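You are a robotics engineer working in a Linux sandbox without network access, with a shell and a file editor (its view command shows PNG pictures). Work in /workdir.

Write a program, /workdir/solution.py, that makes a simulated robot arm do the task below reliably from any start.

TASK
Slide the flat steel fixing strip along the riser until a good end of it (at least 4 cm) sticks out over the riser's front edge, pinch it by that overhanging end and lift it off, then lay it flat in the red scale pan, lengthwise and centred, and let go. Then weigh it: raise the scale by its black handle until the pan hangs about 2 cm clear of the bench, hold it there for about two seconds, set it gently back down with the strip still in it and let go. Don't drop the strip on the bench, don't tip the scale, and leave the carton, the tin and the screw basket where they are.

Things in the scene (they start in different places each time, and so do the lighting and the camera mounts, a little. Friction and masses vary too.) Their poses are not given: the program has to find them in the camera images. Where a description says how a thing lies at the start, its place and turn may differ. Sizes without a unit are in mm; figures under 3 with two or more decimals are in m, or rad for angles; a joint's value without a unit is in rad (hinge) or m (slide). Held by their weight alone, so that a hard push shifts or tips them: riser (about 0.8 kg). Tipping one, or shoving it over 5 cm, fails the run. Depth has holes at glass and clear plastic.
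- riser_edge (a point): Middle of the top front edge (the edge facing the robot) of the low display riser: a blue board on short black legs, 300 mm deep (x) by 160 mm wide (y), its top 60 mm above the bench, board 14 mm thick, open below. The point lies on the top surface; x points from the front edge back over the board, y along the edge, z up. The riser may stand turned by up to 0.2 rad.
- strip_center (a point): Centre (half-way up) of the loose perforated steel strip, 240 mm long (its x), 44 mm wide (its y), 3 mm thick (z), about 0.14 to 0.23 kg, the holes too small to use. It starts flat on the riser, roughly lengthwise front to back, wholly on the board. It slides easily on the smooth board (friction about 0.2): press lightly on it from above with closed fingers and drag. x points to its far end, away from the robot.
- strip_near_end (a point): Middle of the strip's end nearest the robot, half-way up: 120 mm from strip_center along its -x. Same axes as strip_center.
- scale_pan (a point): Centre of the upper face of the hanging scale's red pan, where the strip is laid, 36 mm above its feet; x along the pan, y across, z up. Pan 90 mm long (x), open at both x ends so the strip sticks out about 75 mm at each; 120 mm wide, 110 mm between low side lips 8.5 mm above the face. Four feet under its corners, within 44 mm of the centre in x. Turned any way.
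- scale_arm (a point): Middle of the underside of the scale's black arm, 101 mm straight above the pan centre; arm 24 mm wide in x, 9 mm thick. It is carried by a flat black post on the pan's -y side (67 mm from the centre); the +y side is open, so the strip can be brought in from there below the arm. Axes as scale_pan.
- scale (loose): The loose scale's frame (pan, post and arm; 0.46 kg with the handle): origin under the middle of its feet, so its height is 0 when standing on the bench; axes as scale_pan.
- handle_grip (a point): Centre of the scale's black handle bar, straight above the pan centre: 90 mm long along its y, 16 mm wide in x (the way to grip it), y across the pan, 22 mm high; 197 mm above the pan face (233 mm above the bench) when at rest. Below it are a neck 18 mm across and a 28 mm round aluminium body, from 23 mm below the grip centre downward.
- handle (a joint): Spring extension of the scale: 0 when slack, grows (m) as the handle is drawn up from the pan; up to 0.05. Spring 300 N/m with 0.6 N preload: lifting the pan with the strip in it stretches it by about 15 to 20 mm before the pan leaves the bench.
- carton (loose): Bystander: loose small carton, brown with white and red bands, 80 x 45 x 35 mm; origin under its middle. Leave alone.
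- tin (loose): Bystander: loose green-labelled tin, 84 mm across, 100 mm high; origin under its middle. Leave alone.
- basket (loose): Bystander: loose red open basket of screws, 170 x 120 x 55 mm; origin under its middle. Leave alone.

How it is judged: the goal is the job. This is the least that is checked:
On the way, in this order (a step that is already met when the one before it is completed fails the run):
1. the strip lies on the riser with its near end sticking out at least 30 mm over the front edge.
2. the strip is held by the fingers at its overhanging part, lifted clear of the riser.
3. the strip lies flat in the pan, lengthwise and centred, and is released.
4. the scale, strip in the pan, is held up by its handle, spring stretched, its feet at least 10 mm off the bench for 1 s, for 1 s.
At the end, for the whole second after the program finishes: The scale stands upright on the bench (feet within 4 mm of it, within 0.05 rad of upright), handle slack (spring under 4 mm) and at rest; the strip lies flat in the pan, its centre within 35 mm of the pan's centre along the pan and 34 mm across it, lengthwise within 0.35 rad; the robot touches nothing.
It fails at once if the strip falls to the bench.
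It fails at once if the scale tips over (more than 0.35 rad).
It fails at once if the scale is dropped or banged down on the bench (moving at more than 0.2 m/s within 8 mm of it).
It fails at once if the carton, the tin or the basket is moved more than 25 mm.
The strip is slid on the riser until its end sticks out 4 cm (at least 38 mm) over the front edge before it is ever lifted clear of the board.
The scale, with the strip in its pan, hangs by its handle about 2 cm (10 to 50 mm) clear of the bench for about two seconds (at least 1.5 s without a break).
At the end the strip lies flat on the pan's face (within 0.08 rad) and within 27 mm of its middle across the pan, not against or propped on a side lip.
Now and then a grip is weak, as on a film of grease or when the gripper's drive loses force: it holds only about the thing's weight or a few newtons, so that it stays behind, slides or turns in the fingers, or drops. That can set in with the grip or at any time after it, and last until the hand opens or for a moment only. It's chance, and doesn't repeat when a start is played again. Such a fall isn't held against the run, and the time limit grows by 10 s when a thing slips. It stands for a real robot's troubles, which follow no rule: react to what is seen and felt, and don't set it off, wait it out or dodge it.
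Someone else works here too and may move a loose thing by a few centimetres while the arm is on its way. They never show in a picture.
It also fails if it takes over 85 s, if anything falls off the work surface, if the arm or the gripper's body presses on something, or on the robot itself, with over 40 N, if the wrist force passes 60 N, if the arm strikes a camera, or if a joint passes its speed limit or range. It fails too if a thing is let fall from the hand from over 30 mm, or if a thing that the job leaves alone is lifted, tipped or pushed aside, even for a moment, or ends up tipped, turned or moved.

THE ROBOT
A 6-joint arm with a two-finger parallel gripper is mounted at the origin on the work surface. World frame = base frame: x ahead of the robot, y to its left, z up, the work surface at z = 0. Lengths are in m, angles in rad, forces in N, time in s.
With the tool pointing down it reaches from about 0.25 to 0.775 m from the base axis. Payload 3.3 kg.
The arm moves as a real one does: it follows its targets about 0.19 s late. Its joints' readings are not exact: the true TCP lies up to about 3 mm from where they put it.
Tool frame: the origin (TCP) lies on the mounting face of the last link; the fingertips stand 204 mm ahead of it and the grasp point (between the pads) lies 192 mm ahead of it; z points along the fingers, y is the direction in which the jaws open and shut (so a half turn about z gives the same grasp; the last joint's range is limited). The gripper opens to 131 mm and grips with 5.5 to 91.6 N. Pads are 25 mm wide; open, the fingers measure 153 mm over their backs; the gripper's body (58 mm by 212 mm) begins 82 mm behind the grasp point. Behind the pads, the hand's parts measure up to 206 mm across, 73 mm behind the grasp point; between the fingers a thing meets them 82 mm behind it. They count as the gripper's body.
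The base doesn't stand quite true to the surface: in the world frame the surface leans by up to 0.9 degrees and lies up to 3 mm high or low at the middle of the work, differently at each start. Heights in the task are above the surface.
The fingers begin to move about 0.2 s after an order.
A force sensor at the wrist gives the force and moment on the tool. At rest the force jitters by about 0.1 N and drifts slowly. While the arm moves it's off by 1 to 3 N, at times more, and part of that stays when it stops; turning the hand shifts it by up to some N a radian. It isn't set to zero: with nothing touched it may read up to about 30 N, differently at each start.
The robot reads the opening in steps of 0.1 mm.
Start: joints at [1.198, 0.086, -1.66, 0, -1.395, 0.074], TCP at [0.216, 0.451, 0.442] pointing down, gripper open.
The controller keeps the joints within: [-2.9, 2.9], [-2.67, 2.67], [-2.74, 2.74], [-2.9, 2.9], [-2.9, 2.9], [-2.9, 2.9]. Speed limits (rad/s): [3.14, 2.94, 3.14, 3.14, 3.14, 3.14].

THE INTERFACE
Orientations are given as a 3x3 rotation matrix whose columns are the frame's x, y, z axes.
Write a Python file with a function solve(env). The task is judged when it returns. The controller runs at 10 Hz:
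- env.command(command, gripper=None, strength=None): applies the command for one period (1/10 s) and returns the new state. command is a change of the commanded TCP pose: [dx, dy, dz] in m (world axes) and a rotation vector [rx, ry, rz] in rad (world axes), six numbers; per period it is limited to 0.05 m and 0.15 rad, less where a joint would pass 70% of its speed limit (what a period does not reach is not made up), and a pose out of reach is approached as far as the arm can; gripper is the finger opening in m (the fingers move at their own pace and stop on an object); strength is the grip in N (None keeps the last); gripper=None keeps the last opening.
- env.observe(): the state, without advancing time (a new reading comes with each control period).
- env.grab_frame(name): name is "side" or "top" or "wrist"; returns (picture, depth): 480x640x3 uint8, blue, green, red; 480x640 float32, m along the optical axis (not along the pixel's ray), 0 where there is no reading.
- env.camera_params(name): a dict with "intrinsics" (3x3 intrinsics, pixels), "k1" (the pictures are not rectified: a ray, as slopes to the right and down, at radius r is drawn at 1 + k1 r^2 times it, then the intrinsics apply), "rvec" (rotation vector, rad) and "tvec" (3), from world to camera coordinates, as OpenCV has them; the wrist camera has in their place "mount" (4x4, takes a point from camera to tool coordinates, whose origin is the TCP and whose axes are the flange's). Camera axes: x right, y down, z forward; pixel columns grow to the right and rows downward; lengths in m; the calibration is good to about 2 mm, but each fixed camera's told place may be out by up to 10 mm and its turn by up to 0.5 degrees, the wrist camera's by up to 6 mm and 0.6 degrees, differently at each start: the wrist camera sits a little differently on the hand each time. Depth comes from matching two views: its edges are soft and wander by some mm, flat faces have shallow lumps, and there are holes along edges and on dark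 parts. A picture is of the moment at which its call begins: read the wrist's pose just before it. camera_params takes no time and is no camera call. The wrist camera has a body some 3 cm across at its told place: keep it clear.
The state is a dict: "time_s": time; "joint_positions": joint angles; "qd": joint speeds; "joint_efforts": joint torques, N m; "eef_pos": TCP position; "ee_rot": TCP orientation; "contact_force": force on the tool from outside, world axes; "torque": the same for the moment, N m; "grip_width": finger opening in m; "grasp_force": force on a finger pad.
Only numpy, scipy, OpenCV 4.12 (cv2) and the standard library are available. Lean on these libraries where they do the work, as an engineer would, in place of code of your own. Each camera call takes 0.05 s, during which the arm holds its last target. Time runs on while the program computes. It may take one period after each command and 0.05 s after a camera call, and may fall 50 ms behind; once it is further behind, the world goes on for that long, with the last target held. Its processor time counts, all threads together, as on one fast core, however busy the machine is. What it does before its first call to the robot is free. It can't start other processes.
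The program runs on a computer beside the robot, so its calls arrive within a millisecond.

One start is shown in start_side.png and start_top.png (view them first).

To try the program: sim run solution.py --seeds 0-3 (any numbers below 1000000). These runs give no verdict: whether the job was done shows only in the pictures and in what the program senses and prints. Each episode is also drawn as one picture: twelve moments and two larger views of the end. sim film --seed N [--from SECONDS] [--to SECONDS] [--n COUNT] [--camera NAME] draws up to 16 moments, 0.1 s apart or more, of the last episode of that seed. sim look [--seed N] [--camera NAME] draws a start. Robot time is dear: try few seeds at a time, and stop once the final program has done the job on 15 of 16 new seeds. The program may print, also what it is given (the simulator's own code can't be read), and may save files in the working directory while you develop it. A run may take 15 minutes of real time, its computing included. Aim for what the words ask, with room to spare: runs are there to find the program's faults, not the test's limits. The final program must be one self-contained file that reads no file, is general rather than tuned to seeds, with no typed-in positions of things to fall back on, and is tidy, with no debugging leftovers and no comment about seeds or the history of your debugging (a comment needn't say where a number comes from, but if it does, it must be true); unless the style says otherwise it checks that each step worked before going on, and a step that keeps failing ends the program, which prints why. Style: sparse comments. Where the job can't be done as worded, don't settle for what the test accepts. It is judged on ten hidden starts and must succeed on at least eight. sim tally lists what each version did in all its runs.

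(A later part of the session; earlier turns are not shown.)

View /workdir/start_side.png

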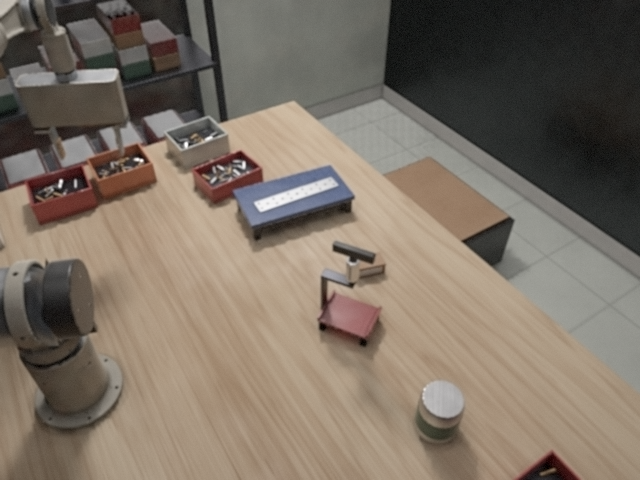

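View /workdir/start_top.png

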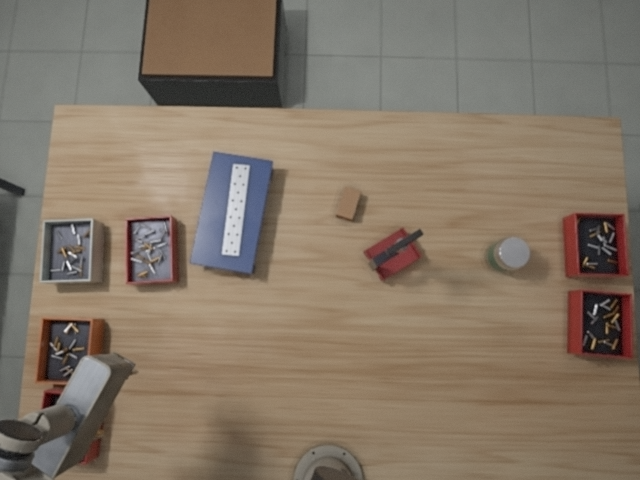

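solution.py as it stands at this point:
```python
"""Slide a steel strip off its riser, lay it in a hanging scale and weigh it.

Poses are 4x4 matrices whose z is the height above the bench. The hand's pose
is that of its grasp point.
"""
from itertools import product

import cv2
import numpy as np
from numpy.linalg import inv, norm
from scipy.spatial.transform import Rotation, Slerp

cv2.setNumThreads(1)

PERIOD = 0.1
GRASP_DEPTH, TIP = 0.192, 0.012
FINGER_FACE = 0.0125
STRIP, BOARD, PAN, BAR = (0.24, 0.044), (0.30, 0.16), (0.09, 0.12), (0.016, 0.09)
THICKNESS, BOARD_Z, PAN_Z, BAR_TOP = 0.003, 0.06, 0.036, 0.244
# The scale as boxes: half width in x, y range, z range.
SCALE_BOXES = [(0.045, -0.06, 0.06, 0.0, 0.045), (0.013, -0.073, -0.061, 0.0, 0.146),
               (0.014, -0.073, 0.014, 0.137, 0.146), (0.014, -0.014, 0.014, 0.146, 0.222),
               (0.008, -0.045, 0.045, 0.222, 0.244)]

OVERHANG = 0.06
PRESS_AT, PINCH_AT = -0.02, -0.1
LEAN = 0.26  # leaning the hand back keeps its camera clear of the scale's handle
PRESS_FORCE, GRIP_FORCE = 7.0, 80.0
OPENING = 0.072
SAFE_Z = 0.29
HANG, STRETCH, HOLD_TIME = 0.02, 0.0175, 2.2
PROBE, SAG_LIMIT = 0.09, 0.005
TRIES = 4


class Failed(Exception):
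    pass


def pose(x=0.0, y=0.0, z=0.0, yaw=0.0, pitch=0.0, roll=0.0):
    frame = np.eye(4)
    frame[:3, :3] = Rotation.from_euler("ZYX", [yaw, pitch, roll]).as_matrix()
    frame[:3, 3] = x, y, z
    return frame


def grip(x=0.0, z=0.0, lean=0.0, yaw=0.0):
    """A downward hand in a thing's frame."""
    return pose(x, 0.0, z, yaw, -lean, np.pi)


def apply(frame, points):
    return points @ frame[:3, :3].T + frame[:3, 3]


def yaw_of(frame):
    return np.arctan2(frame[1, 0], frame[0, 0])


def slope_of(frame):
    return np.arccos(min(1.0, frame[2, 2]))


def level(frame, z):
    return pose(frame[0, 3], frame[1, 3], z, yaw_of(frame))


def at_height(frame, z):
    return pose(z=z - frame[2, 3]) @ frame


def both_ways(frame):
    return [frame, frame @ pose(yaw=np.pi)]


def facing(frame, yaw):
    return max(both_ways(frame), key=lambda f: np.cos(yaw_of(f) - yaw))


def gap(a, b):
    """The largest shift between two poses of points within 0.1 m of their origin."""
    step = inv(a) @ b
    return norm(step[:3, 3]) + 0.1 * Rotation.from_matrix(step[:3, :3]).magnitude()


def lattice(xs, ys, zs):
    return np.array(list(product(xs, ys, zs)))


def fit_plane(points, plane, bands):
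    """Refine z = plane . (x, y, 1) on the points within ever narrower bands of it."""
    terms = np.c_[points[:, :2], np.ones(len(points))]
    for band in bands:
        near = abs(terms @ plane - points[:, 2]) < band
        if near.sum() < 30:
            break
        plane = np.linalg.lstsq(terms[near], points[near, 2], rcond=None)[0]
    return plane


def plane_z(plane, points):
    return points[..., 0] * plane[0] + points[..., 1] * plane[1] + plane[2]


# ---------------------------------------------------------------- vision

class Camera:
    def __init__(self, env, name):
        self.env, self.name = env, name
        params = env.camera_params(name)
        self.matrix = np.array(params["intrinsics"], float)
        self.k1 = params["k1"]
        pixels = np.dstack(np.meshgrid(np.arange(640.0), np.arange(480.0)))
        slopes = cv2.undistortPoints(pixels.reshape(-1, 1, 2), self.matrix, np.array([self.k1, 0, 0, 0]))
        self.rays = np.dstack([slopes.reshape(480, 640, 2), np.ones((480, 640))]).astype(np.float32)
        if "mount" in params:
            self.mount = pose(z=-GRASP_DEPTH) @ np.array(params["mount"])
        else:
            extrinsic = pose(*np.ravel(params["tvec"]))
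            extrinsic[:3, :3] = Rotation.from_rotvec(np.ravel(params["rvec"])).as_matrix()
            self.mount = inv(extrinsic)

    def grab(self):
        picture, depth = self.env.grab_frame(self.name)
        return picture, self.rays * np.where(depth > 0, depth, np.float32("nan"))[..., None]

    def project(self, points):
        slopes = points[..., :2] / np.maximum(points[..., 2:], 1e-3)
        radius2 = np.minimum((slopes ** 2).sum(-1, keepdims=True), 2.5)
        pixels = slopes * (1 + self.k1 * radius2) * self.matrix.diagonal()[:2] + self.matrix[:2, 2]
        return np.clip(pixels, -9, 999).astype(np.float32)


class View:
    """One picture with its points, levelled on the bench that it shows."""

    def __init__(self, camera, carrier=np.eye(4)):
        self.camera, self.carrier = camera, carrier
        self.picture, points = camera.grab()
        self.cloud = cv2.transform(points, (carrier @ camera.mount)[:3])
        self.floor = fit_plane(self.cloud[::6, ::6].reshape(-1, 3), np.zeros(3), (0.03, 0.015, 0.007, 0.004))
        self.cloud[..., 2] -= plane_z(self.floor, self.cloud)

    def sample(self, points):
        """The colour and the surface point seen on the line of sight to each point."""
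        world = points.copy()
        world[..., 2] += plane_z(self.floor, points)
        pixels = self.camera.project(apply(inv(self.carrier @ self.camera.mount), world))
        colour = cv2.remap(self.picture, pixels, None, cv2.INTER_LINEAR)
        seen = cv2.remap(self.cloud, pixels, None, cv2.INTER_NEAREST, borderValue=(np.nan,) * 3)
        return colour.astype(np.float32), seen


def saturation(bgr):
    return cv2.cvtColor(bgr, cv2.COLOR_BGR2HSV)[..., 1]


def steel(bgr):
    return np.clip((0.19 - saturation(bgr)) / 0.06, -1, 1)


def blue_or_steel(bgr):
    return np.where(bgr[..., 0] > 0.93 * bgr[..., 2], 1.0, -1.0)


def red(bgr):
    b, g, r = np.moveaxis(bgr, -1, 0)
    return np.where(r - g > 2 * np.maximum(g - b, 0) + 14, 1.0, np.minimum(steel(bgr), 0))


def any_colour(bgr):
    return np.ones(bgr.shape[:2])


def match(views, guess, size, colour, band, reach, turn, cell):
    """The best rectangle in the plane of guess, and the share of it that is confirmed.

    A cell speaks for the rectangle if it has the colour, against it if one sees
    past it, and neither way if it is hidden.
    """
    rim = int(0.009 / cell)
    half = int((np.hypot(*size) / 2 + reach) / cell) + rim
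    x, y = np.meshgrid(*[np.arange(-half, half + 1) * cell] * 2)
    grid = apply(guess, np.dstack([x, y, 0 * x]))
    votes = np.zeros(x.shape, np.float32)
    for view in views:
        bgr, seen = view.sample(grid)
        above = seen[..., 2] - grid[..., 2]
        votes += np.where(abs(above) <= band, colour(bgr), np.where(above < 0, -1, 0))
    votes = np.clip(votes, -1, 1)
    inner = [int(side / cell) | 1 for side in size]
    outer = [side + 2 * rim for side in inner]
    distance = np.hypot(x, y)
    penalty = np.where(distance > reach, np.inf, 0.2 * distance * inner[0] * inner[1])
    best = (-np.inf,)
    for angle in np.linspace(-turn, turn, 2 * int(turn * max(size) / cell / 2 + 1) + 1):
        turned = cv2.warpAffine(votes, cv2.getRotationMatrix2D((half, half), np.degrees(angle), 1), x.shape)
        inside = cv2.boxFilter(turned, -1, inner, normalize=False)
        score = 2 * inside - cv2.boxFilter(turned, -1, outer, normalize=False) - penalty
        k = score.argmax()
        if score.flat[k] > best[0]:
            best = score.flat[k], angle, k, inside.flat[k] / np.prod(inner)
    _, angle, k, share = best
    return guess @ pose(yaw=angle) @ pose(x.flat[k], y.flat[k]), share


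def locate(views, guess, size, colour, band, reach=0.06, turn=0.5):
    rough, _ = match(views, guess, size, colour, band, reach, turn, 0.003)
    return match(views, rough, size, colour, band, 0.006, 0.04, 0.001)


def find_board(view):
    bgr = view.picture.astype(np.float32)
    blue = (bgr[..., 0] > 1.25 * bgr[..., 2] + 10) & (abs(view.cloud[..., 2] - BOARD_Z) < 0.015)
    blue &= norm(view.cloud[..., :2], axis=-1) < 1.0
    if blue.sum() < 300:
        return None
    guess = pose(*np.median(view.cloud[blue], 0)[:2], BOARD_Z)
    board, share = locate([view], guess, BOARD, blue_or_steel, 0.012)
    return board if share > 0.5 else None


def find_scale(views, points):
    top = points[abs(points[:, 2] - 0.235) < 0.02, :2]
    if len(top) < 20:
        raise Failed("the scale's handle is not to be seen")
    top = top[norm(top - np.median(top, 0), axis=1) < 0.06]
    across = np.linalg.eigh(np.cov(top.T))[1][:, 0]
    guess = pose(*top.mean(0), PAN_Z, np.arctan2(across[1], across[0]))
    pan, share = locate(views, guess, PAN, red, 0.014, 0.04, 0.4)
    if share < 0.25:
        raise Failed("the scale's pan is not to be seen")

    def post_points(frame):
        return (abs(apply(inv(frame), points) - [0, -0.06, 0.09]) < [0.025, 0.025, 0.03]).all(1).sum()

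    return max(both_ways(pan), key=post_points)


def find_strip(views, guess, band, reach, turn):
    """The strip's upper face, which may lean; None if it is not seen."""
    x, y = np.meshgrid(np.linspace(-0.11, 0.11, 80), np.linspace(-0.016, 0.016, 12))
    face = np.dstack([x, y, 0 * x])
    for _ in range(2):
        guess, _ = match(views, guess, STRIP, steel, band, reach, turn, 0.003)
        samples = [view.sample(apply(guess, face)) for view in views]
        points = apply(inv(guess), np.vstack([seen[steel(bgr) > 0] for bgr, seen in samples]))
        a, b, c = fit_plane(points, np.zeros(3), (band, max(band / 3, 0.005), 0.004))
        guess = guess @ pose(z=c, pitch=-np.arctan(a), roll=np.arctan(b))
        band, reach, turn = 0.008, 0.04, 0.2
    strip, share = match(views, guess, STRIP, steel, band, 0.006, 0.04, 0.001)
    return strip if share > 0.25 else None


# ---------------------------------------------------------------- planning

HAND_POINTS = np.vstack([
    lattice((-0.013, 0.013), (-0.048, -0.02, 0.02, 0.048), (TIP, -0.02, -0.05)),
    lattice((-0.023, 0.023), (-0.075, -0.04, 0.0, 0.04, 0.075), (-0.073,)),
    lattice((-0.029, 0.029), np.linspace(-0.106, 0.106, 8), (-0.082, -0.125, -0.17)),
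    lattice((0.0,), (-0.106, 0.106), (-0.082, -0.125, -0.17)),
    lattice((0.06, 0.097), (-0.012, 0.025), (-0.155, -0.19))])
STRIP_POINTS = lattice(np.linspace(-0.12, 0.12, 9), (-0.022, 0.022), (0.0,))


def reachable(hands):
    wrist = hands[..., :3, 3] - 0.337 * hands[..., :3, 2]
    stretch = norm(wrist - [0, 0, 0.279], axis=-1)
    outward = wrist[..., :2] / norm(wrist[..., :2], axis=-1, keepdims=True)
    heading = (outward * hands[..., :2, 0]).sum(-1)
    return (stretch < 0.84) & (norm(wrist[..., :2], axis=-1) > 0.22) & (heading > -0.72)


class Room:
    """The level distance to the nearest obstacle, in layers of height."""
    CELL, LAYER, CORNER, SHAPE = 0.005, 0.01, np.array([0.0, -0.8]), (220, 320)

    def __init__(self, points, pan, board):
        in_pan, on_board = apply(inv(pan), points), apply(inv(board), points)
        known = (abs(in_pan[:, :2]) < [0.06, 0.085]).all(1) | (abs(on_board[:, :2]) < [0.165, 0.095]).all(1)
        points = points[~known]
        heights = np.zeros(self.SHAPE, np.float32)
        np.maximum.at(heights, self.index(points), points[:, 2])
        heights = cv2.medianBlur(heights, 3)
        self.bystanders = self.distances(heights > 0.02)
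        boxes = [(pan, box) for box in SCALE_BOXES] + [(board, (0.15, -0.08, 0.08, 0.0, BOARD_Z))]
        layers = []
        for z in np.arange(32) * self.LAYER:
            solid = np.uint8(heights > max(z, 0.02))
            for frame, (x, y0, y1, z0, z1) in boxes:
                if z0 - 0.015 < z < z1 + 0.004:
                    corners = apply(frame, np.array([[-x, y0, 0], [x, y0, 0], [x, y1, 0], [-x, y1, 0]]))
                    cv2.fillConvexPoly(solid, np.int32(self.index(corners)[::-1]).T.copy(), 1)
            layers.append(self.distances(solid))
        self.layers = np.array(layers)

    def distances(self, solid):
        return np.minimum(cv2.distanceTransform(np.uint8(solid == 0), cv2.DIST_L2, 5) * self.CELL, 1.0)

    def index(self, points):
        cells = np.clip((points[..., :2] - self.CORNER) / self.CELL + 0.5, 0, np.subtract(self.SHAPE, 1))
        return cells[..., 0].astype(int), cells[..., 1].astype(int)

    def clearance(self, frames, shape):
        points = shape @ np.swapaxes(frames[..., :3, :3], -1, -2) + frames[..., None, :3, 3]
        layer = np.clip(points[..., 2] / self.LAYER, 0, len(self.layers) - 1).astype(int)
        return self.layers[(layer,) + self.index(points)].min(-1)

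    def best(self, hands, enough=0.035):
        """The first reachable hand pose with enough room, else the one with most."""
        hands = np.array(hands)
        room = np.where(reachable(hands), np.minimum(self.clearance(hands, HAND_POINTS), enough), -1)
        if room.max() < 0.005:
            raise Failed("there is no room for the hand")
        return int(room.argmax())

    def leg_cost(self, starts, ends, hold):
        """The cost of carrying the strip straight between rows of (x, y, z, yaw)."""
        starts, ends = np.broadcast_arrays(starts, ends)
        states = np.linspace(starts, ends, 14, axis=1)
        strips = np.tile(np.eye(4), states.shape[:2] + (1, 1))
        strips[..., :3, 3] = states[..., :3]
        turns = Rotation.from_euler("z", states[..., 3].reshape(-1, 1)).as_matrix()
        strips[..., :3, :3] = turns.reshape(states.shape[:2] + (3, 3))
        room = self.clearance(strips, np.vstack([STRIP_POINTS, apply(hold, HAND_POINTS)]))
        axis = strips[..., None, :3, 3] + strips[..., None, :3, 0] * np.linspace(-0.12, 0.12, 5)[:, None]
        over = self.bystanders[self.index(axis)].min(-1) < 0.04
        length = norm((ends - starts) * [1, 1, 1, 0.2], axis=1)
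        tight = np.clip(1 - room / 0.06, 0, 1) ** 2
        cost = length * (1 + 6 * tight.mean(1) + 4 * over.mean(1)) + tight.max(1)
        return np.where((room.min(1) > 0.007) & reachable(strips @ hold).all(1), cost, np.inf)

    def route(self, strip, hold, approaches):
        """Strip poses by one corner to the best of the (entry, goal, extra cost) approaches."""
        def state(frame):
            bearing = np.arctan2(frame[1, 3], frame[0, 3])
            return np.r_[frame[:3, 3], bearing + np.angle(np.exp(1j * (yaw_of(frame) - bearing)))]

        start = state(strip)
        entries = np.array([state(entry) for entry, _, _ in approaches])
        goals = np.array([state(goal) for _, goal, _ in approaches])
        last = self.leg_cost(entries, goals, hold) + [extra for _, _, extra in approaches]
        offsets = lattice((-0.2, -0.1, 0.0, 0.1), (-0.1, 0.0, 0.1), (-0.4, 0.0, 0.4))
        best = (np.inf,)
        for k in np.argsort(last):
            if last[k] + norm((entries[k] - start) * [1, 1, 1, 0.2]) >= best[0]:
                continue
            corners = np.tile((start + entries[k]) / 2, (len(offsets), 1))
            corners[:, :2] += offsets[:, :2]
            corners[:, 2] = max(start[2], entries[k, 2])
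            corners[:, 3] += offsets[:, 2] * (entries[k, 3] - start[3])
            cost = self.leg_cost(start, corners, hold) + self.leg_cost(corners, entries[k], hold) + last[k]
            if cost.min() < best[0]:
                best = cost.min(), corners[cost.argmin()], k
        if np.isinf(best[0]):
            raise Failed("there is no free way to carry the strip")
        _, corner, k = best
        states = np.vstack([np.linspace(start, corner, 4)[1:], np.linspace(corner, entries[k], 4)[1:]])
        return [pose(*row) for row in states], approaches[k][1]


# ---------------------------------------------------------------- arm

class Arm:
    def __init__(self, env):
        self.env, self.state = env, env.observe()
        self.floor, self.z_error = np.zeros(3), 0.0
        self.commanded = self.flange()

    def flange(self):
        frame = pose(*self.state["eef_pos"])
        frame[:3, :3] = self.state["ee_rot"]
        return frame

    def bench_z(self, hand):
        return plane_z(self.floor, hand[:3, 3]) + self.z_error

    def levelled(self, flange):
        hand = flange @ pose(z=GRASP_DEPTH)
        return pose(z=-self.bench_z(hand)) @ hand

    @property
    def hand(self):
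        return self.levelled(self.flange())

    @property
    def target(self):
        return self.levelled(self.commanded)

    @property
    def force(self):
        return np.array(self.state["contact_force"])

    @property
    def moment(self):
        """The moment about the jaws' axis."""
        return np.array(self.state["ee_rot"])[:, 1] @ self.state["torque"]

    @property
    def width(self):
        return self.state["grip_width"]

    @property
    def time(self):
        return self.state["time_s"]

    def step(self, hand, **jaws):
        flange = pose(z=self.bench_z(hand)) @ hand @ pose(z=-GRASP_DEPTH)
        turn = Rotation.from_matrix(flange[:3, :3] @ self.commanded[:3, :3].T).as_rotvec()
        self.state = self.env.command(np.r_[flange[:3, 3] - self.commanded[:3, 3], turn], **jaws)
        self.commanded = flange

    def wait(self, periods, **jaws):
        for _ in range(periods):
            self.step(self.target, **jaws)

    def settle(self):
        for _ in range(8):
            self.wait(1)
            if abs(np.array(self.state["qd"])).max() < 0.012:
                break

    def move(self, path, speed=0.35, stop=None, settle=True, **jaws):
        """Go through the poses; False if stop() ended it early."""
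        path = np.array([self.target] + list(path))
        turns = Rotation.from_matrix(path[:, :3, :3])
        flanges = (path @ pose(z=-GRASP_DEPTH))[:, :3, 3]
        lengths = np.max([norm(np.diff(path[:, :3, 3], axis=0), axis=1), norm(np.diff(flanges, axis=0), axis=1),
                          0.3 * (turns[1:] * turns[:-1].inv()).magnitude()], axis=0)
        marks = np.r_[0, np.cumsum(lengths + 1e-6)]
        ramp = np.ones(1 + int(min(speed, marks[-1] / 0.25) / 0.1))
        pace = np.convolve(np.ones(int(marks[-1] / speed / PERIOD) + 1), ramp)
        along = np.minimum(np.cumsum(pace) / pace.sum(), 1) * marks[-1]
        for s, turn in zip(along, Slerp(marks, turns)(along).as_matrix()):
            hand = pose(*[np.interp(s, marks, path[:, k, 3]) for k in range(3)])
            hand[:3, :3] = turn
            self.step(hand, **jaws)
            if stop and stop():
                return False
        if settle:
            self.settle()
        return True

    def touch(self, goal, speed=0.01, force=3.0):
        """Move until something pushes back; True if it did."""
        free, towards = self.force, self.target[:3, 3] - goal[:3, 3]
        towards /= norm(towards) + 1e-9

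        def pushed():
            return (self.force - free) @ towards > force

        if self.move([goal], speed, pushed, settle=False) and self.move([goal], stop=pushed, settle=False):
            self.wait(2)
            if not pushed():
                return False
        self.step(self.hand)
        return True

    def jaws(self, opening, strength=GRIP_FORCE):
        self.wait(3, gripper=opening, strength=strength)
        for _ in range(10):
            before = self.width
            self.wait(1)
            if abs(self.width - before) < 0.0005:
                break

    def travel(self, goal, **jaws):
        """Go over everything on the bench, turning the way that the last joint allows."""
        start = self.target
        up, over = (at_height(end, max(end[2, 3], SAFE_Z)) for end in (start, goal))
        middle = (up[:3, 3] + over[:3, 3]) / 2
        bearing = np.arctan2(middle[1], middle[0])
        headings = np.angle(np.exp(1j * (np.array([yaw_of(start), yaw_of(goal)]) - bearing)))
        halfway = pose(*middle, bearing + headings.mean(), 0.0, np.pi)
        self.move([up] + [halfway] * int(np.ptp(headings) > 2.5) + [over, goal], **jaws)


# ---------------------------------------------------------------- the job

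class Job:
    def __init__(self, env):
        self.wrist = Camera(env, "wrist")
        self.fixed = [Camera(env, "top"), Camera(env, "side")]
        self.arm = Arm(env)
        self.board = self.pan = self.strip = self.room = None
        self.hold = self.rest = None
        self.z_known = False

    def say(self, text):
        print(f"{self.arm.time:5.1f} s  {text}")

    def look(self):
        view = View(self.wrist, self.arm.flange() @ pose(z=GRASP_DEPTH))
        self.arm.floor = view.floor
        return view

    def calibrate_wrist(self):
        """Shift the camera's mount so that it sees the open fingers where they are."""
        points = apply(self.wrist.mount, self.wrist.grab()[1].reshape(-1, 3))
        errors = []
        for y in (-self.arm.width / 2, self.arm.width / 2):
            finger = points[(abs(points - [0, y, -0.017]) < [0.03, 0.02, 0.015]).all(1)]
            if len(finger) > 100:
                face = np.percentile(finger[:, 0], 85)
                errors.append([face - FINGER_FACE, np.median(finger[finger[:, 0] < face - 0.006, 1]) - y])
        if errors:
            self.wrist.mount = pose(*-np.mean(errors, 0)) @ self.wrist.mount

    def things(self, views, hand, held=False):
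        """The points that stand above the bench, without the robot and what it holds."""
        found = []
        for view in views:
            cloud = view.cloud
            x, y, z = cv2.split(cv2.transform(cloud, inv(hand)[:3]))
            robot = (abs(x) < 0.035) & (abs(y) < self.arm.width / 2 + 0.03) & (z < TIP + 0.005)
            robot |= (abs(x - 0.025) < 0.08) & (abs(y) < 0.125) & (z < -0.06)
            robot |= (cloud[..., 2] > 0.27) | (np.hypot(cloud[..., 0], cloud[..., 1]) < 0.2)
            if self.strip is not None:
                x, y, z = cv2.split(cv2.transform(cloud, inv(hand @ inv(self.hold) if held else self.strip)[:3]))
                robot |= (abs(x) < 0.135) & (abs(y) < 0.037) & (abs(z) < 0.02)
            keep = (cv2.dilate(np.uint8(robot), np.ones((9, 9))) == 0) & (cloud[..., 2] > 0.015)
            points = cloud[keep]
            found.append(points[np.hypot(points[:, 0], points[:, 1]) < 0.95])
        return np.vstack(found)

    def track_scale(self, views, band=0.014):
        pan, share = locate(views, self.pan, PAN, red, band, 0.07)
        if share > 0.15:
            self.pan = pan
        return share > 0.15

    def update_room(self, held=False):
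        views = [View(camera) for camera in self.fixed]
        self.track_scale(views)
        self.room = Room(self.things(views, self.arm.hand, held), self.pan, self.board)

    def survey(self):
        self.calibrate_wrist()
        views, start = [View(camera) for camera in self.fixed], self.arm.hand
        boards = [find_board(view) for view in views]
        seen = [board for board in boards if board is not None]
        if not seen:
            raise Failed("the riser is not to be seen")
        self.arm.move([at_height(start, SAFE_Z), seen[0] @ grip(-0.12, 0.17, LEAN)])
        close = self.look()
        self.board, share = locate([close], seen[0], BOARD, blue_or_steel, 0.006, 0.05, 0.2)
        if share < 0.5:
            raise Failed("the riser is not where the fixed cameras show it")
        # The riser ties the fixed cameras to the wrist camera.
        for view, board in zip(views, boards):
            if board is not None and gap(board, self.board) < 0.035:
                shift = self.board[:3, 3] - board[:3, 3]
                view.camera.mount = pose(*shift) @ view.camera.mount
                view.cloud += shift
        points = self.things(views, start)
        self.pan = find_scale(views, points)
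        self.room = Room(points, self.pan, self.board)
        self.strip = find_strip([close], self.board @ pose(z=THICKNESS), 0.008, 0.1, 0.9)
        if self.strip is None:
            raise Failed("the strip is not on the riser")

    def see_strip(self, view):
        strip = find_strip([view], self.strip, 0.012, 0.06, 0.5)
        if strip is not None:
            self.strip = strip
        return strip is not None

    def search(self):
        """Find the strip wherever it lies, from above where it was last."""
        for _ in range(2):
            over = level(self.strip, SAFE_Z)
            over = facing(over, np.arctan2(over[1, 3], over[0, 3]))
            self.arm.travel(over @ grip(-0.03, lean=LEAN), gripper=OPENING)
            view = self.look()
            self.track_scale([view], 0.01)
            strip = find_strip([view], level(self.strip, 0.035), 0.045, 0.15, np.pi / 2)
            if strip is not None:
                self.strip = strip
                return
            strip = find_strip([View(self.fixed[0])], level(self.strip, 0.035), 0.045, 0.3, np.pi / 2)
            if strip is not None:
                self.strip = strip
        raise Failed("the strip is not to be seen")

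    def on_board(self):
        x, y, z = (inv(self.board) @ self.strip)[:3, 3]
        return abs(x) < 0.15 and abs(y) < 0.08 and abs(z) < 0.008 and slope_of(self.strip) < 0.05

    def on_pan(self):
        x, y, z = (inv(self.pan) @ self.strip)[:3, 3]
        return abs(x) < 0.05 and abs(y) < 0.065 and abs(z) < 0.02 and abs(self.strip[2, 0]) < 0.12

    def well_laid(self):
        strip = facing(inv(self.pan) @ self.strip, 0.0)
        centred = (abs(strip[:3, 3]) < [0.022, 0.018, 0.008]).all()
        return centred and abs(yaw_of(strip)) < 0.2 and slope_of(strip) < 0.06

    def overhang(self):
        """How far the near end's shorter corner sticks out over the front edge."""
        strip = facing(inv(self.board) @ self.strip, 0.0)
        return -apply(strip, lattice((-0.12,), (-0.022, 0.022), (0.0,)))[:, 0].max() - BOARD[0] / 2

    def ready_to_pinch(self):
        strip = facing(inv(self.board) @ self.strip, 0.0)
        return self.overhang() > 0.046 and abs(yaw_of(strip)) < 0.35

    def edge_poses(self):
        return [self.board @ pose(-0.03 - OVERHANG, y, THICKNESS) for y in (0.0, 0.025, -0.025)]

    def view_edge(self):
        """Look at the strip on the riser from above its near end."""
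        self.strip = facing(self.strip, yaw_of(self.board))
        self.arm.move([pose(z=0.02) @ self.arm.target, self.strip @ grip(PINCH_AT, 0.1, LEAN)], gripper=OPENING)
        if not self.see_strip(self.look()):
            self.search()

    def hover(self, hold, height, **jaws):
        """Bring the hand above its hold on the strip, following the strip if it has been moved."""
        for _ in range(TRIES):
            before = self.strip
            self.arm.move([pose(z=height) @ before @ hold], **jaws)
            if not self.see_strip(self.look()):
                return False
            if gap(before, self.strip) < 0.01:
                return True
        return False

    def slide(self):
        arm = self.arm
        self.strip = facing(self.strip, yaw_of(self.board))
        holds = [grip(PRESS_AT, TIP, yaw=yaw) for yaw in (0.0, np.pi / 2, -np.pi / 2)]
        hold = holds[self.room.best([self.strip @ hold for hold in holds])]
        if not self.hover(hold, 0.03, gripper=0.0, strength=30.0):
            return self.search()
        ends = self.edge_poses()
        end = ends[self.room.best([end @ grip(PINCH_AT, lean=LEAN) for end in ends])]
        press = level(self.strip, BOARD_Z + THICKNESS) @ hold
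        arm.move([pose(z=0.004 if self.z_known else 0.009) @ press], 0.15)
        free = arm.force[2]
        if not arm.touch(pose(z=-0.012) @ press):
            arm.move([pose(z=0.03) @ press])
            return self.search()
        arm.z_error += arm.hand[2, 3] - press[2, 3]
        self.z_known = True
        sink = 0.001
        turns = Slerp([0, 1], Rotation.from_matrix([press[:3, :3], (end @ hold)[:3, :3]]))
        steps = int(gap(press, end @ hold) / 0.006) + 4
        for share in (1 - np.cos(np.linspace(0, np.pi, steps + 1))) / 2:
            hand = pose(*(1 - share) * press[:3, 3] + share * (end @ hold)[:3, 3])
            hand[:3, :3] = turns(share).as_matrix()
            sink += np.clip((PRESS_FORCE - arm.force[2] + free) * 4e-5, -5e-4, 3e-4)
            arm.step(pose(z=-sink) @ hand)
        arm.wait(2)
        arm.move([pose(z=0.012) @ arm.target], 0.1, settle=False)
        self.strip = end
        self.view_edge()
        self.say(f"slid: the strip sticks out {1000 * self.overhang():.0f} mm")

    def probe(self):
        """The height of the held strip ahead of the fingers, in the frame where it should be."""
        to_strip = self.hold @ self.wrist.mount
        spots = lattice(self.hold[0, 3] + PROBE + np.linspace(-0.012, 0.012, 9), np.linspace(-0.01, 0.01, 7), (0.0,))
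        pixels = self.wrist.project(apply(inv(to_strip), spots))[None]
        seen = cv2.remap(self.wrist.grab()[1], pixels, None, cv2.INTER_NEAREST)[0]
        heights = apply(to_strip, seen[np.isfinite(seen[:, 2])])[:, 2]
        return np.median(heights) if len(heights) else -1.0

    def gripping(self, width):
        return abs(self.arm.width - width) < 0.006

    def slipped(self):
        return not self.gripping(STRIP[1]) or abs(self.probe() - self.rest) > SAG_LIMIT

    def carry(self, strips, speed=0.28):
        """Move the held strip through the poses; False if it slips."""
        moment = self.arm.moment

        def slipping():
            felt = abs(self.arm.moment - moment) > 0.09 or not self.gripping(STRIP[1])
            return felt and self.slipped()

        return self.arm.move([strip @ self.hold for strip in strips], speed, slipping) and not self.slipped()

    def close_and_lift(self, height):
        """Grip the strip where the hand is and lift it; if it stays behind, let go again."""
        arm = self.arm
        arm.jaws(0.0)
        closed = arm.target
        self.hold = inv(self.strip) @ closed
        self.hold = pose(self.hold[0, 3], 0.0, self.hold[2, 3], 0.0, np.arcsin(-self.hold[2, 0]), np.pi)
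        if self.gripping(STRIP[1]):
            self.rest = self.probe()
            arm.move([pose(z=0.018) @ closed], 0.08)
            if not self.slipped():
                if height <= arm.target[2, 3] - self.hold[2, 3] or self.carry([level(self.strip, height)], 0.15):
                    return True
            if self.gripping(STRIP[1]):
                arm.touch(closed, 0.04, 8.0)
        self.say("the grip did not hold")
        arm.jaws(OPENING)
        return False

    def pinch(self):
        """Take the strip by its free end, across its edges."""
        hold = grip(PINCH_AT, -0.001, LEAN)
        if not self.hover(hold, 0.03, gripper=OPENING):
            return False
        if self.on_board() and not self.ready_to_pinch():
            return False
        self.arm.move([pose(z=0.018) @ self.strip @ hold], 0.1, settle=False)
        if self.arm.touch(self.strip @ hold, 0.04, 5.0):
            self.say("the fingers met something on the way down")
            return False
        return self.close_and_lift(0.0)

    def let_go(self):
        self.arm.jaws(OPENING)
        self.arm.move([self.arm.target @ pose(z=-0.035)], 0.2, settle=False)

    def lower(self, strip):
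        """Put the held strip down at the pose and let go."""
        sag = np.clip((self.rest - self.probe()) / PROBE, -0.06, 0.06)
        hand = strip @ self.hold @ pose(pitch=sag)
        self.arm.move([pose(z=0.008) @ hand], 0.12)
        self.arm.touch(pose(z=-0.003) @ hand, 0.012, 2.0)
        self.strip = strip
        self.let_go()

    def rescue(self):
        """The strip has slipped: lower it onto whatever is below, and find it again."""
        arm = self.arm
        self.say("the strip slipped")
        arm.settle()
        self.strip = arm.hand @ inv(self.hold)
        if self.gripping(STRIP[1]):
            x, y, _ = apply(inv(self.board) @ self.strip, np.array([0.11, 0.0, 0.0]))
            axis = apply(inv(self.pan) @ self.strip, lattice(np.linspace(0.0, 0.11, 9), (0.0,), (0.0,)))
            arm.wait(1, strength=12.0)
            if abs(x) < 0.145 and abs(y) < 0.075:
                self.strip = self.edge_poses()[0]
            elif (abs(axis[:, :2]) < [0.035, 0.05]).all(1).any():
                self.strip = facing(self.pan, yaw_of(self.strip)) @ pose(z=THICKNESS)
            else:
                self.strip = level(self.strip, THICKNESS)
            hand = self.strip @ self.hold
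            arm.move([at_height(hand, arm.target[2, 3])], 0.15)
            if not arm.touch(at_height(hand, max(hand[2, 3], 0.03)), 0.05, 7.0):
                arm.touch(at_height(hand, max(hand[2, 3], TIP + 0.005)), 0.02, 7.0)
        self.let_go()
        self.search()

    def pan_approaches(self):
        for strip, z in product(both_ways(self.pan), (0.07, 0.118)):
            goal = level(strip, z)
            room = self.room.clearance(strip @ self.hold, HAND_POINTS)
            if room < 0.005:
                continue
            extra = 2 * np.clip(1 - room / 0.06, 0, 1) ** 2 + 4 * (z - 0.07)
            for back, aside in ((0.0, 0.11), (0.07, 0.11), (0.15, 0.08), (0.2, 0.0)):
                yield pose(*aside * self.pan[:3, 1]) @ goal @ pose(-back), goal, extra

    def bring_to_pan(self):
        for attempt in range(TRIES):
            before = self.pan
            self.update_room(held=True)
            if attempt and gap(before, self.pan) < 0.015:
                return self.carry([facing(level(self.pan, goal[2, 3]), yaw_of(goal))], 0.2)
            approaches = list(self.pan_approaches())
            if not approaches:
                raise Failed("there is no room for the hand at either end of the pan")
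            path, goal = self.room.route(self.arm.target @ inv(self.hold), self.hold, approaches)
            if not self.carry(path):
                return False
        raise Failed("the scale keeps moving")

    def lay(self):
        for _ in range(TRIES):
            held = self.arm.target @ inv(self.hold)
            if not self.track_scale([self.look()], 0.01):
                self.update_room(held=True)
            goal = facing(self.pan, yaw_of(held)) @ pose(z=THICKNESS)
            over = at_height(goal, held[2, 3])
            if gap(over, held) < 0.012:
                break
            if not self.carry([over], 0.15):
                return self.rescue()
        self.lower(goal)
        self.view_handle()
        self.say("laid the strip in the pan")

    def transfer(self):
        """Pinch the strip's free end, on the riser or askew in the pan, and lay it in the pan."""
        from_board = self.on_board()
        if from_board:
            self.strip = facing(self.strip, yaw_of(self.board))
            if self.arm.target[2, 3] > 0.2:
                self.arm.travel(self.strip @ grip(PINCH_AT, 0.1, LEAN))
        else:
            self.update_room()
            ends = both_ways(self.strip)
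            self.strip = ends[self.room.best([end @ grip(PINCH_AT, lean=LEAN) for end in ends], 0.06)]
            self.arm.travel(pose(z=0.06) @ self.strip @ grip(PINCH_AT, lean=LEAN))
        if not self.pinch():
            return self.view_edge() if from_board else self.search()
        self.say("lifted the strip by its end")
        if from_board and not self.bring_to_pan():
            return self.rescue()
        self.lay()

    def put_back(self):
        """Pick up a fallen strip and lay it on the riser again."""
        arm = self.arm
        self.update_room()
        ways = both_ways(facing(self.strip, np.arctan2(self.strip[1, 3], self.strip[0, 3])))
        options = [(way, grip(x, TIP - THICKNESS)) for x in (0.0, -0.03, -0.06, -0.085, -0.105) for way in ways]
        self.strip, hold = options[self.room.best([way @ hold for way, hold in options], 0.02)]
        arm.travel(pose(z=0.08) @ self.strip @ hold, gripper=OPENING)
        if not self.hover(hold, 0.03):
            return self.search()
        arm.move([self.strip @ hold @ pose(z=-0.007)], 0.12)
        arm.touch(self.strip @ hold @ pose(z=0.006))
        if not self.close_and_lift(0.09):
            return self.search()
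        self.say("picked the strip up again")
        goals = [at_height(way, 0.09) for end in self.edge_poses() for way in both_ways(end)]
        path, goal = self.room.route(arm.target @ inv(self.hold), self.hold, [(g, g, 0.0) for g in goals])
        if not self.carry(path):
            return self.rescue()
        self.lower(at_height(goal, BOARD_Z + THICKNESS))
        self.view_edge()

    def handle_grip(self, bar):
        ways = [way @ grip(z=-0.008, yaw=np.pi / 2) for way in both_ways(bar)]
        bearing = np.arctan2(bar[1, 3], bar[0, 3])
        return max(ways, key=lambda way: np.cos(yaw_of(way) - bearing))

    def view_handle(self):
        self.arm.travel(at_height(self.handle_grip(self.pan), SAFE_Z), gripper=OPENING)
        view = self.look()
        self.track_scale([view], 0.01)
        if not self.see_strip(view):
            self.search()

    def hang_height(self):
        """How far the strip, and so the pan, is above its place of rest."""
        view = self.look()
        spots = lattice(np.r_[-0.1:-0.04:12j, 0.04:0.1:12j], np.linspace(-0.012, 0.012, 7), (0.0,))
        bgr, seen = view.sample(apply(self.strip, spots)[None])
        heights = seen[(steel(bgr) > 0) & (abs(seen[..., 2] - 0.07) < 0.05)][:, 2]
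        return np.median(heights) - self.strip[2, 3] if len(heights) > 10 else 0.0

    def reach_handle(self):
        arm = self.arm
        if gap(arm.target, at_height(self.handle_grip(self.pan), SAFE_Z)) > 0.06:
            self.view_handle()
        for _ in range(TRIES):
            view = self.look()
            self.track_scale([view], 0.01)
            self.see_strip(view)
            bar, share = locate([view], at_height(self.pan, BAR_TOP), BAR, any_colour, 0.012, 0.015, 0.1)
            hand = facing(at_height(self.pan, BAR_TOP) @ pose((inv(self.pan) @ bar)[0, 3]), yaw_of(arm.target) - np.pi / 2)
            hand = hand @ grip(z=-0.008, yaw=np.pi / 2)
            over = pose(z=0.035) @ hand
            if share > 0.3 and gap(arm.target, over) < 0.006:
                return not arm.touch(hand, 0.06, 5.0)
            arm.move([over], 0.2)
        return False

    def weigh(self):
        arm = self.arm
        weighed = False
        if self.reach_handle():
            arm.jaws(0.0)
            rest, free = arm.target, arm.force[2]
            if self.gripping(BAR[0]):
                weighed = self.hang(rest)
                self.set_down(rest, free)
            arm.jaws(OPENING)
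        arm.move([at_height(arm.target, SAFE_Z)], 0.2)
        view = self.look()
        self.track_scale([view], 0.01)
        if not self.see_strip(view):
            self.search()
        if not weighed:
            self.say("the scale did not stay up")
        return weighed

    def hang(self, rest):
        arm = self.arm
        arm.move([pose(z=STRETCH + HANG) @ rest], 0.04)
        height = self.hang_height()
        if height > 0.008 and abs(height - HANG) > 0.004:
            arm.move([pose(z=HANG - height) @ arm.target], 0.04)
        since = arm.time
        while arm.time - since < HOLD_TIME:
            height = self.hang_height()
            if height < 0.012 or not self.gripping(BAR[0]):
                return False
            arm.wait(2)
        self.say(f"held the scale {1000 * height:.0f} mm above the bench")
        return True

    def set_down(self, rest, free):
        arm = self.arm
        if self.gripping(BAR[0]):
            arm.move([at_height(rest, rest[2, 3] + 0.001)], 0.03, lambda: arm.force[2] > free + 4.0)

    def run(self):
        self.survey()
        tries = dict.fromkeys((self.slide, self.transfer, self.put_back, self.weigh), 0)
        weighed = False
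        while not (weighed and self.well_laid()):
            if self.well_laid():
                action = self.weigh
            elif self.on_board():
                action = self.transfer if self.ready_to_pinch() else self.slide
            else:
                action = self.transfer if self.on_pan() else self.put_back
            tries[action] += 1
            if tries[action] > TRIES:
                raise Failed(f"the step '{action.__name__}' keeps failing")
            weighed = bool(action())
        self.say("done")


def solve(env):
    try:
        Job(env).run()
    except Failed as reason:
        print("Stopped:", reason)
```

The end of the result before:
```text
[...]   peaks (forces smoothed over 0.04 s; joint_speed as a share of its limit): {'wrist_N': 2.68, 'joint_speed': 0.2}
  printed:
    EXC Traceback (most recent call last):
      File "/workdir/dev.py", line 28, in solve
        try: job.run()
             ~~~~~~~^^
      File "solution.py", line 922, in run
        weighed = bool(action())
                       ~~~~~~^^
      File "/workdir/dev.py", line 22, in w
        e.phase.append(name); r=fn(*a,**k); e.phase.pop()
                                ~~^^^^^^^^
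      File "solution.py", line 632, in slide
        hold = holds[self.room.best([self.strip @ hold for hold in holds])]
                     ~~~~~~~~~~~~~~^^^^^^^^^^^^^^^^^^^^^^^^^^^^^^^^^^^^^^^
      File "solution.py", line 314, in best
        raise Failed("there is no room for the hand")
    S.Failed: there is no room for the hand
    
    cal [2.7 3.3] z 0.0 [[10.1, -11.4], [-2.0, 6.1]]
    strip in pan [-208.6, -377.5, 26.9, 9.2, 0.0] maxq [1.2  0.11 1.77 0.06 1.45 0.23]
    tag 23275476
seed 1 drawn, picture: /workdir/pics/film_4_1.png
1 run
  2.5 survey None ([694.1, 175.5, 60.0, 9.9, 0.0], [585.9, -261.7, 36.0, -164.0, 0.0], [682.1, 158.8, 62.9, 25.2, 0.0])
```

```bash
cd /workdir; python3 - <<'E'
s=open('solution.py').read()
s=s.replace("hold = holds[self.room.best([self.strip @ hold for hold in holds])]","hold = holds[self.room.best([pose(z=0.01) @ self.strip @ hold for hold in holds])]")
s=s.replace("end = ends[self.room.best([end @ grip(PINCH_AT, lean=LEAN) for end in ends])]","end = ends[self.room.best([end @ grip(PINCH_AT, 0.025, LEAN) for end in ends])]")
open('solution.py','w').write(s)
E
wc -l solution.py; sim run dev.py --seeds 1; cat $(ls -t data/*.txt | head -1)
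```

```text
930 solution.py
seed 1: stopped at 33.93 s: the program stopped with an error, or used up its computing time (33.93 s, 0.28 s of it while the program computed)
  peaks (forces smoothed over 0.04 s; joint_speed as a share of its limit): {'wrist_N': 21.09, 'joint_speed': 0.45}
  printed:
    Traceback (most recent call last):
      File "/workdir/dev.py", line 34, in solve
        pickle.dump(dict(log=e.log,frames=[(n,st,(f[0],f[1].astype(np.float32))) for n,st,f in e.frames],params={n:env.camera_params(n) for n in('top','side','wrist')}),open(f'/workdir/data/{tag}.pkl','wb'))
        ~~~~~~~~~~~^^^^^^^^^^^^^^^^^^^^^^^^^^^^^^^^^^^^^^^^^^^^^^^^^^^^^^^^^^^^^^^^^^^^^^^^^^^^^^^^^^^^^^^^^^^^^^^^^^^^^^^^^^^^^^^^^^^^^^^^^^^^^^^^^^^^^^^^^^^^^^^^^^^^^^^^^^^^^^^^^^^^^^^^^^^^^^^^^^^^^^^^^^^^
    OSError: [Errno 27] File too large
     10.3 s  slid: the strip sticks out 59 mm
     13.5 s  lifted the strip by its end
     24.8 s  laid the strip in the pan
     30.6 s  held the scale 19 mm above the bench
     33.8 s  done
    cal [2.7 3.3] z -2.6 [[10.1, -11.4], [-2.0, 6.1]]
    strip in pan [3.0, 3.0, 3.1, -0.0, 0.5] maxq [1.2  0.67 2.5  0.31 1.56 1.42]
    tag 23329459
seed 1 drawn, picture: /workdir/pics/film_5_1.png
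1 run
  2.5 survey None ([694.1, 175.5, 60.0, 9.9, 0.0], [585.9, -261.7, 36.0, -164.0, 0.0], [682.1, 158.8, 62.9, 25.2, 0.1])
  4.0 see_strip True [681.6, 157.5, 63.0, 25.2, 0.1]
 10.3 see_strip True [605.9, 158.1, 62.9, 13.1, 0.1]
 10.3 slide None -0.0026162544296270823
 11.2 see_strip True [608.8, 158.7, 62.9, 13.1, 0.1]
 12.8 probe 0.0005 
 13.5 probe -0.0008 
 13.5 close_and_lift True 
 13.5 pinch True 
 13.5 track_scale True [586.6, -260.5, 36.0, -164.0, 0.0]
 13.9 probe -0.0009 
 15.6 probe -0.0009 
 15.8 probe -0.0008 
 17.0 probe -0.0008 
 17.0 carry True 
 17.0 track_scale True [585.6, -260.7, 36.0, -164.0, 0.0]
 17.4 probe -0.0007 
 17.5 probe -0.0008 
 18.5 probe -0.001 
 18.9 probe -0.0008 
 18.9 carry True 
 18.9 bring_to_pan True 
 18.9 track_scale True [588.1, -269.4, 36.0, -164.0, 0.0]
 18.9 probe -0.0008 
 21.9 lower None 
 24.8 track_scale True [590.5, -266.6, 36.0, -164.0, 0.0]
 24.8 see_strip True [590.1, -268.8, 39.0, 16.0, 0.5]
 24.8 lay None 
 24.8 track_scale True [590.5, -266.6, 36.0, -164.0, 0.0]
 24.8 see_strip True [589.4, -270.1, 39.0, 16.0, 0.6]
 25.5 track_scale True [590.5, -266.6, 36.0, -164.0, 0.0]
 25.5 see_strip True [590.1, -268.8, 39.0, 16.0, 0.5]
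 26.4 reach_handle True 
 28.3 hang_height 0.019 
 28.3 hang_height 0.0186 
 28.6 hang_height 0.0191 
 28.9 hang_height 0.019 
 29.1 hang_height 0.0191 
 29.4 hang_height 0.0192 
 29.6 hang_height 0.019 
 29.9 hang_height 0.019 
 30.1 hang_height 0.0191 
 30.4 hang_height 0.019 
 30.6 hang True 
 32.2 set_down None 
 33.8 track_scale True [593.1, -264.8, 36.0, -164.0, 0.0]
 33.8 see_strip True [591.0, -268.6, 39.1, 16.0, 0.5]
 33.8 weigh True
```

```bash
cd /workdir; ls -la data; rm data/23329459.pkl; python3 - <<'E'
s=open('dev.py').read()
i=s.index("    pickle.dump")
s=s[:i]+'''    pickle.dump(dict(log=e.log,params={n:env.camera_params(n) for n in('top','side','wrist')}),open(f'/workdir/data/{tag}.pkl','wb'))
    os.makedirs(f'/workdir/data/{tag}')
    for k,(n,st,f) in enumerate(e.frames): pickle.dump((n,st,f[0],np.uint16(np.clip(f[1],0,3)*2e4)),open(f'/workdir/data/{tag}/{k:03d}_{n}_{st["time_s"]:.1f}.pkl','wb'))
'''
open('dev.py','w').write(s)
E
sim film --seed 1 --from 4 --to 33 --n 16 --camera side; sim run dev.py --seeds 2-5
```

View /workdir/pics/film_5_1.png

```text
total 111964
drwxr-xr-x 2 agent agent     4096 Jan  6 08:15 .
drwxr-xr-x 4 agent agent     4096 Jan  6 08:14 ..
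-rw-r--r-- 1 agent agent  8619356 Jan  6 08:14 23275476.pkl
-rw-r--r-- 1 agent agent      120 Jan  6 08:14 23275476.txt
-rw-r--r-- 1 agent agent 67108864 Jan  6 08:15 23329459.pkl
-rw-r--r-- 1 agent agent     1646 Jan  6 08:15 23329459.txt
-rw-r--r-- 1 agent agent  6453140 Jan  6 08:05 cap_1799222719456.pkl
-rw-r--r-- 1 agent agent  6453140 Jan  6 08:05 cap_1799222720329.pkl
-rw-r--r-- 1 agent agent 25990773 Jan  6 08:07 ex1.pkl
picture: /workdir/pics/part_0_1.png
seed 2: ran (34.93 s, 0.28 s of it while the program computed)
  peaks (forces smoothed over 0.04 s; joint_speed as a share of its limit): {'wrist_N': 19.94, 'joint_speed': 0.44}; upsets: ['scale was moved 19 mm at 17.2 s']
  printed:
     10.3 s  slid: the strip sticks out 58 mm
     13.6 s  lifted the strip by its end
     24.5 s  laid the strip in the pan
     30.4 s  held the scale 21 mm above the bench
     33.6 s  done
    cal [ 4.6 -1.7] z -0.7 [[-7.1, 0.1], [0.0, 0.0]]
    strip in pan [-2.0, 2.0, 3.0, 0.0, 0.1] maxq [1.2  0.57 2.52 0.32 1.6  1.3 ]
    tag 23388783
seed 3: ran (15.5 s, 0.25 s of it while the program computed)
  peaks (forces smoothed over 0.04 s; joint_speed as a share of its limit): {'wrist_N': 19.26, 'joint_speed': 0.33}; upsets: ['scale was moved 25 mm at 3.6 s']
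  printed:
     10.7 s  slid: the strip sticks out 61 mm
     14.0 s  lifted the strip by its end
    EXC Traceback (most recent call last):
      File "/workdir/dev.py", line 28, in solve
        try: job.run()
             ~~~~~~~^^
      File "solution.py", line 922, in run
        weighed = bool(action())
                       ~~~~~~^^
      File "solution.py", line 806, in transfer
        if from_board and not self.bring_to_pan():
                              ~~~~~~~~~~~~~~~~~^^
      File "/workdir/dev.py", line 22, in w
        e.phase.append(name); r=fn(*a,**k); e.phase.pop()
                                ~~^^^^^^^^
      File "solution.py", line 771, in bring_to_pan
        path, goal = self.room.route(self.arm.target @ inv(self.hold), self.hold, approaches)
                     ~~~~~~~~~~~~~~~^^^^^^^^^^^^^^^^^^^^^^^^^^^^^^^^^^^^^^^^^^^^^^^^^^^^^^^^^
      File "solution.py", line 356, in route
        raise Failed("there is no free way to carry the strip")
    S.Failed: there is no free way to carry the strip
    
    cal [-0.3 -0.9] z -5.2 [[-2.4, 9.9], [0.0, 0.0]]
    strip in pan [-267.7, -108.2, 26.7, -81.1, 0.1] maxq [1.2  0.58 2.19 0.16 1.45 0.52]
    tag 23360829
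seed 4: ran (33.1 s, 0.4 s of it while the program computed)
  peaks (forces smoothed over 0.04 s; joint_speed as a share of its limit): {'wrist_N': 19.69, 'joint_speed': 0.61}
  printed:
      9.6 s  slid: the strip sticks out 57 mm
     13.0 s  lifted the strip by its end
     22.6 s  laid the strip in the pan
     28.5 s  held the scale 20 mm above the bench
     31.7 s  done
    cal [-1.1 -0.7] z 3.3 [[5.5, -3.9], [12.2, 15.5]]
    strip in pan [-1.0, -1.0, 2.9, 0.3, 0.1] maxq [1.2  0.48 2.22 0.31 1.57 1.25]
    tag 23384935
seed 5: ran (35.38 s, 0.33 s of it while the program computed)
  peaks (forces smoothed over 0.04 s; joint_speed as a share of its limit): {'wrist_N': 21.53, 'joint_speed': 0.47}
  printed:
     10.4 s  slid: the strip sticks out 57 mm
     13.7 s  lifted the strip by its end
     25.0 s  laid the strip in the pan
     30.8 s  held the scale 20 mm above the bench
     34.0 s  done
    cal [-4.6 -2.3] z -0.3 [[4.1, 0.6], [11.9, 4.2]]
    strip in pan [-3.0, 2.0, 2.7, -0.0, 0.5] maxq [1.2  0.64 2.4  0.36 1.5  1.87]
    tag 23391797
seed 2 drawn, picture: /workdir/pics/film_9_2.png
seed 3 drawn, picture: /workdir/pics/film_9_3.png
seed 4 drawn, picture: /workdir/pics/film_9_4.png
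seed 5 drawn, picture: /workdir/pics/film_9_5.png
4 run
```

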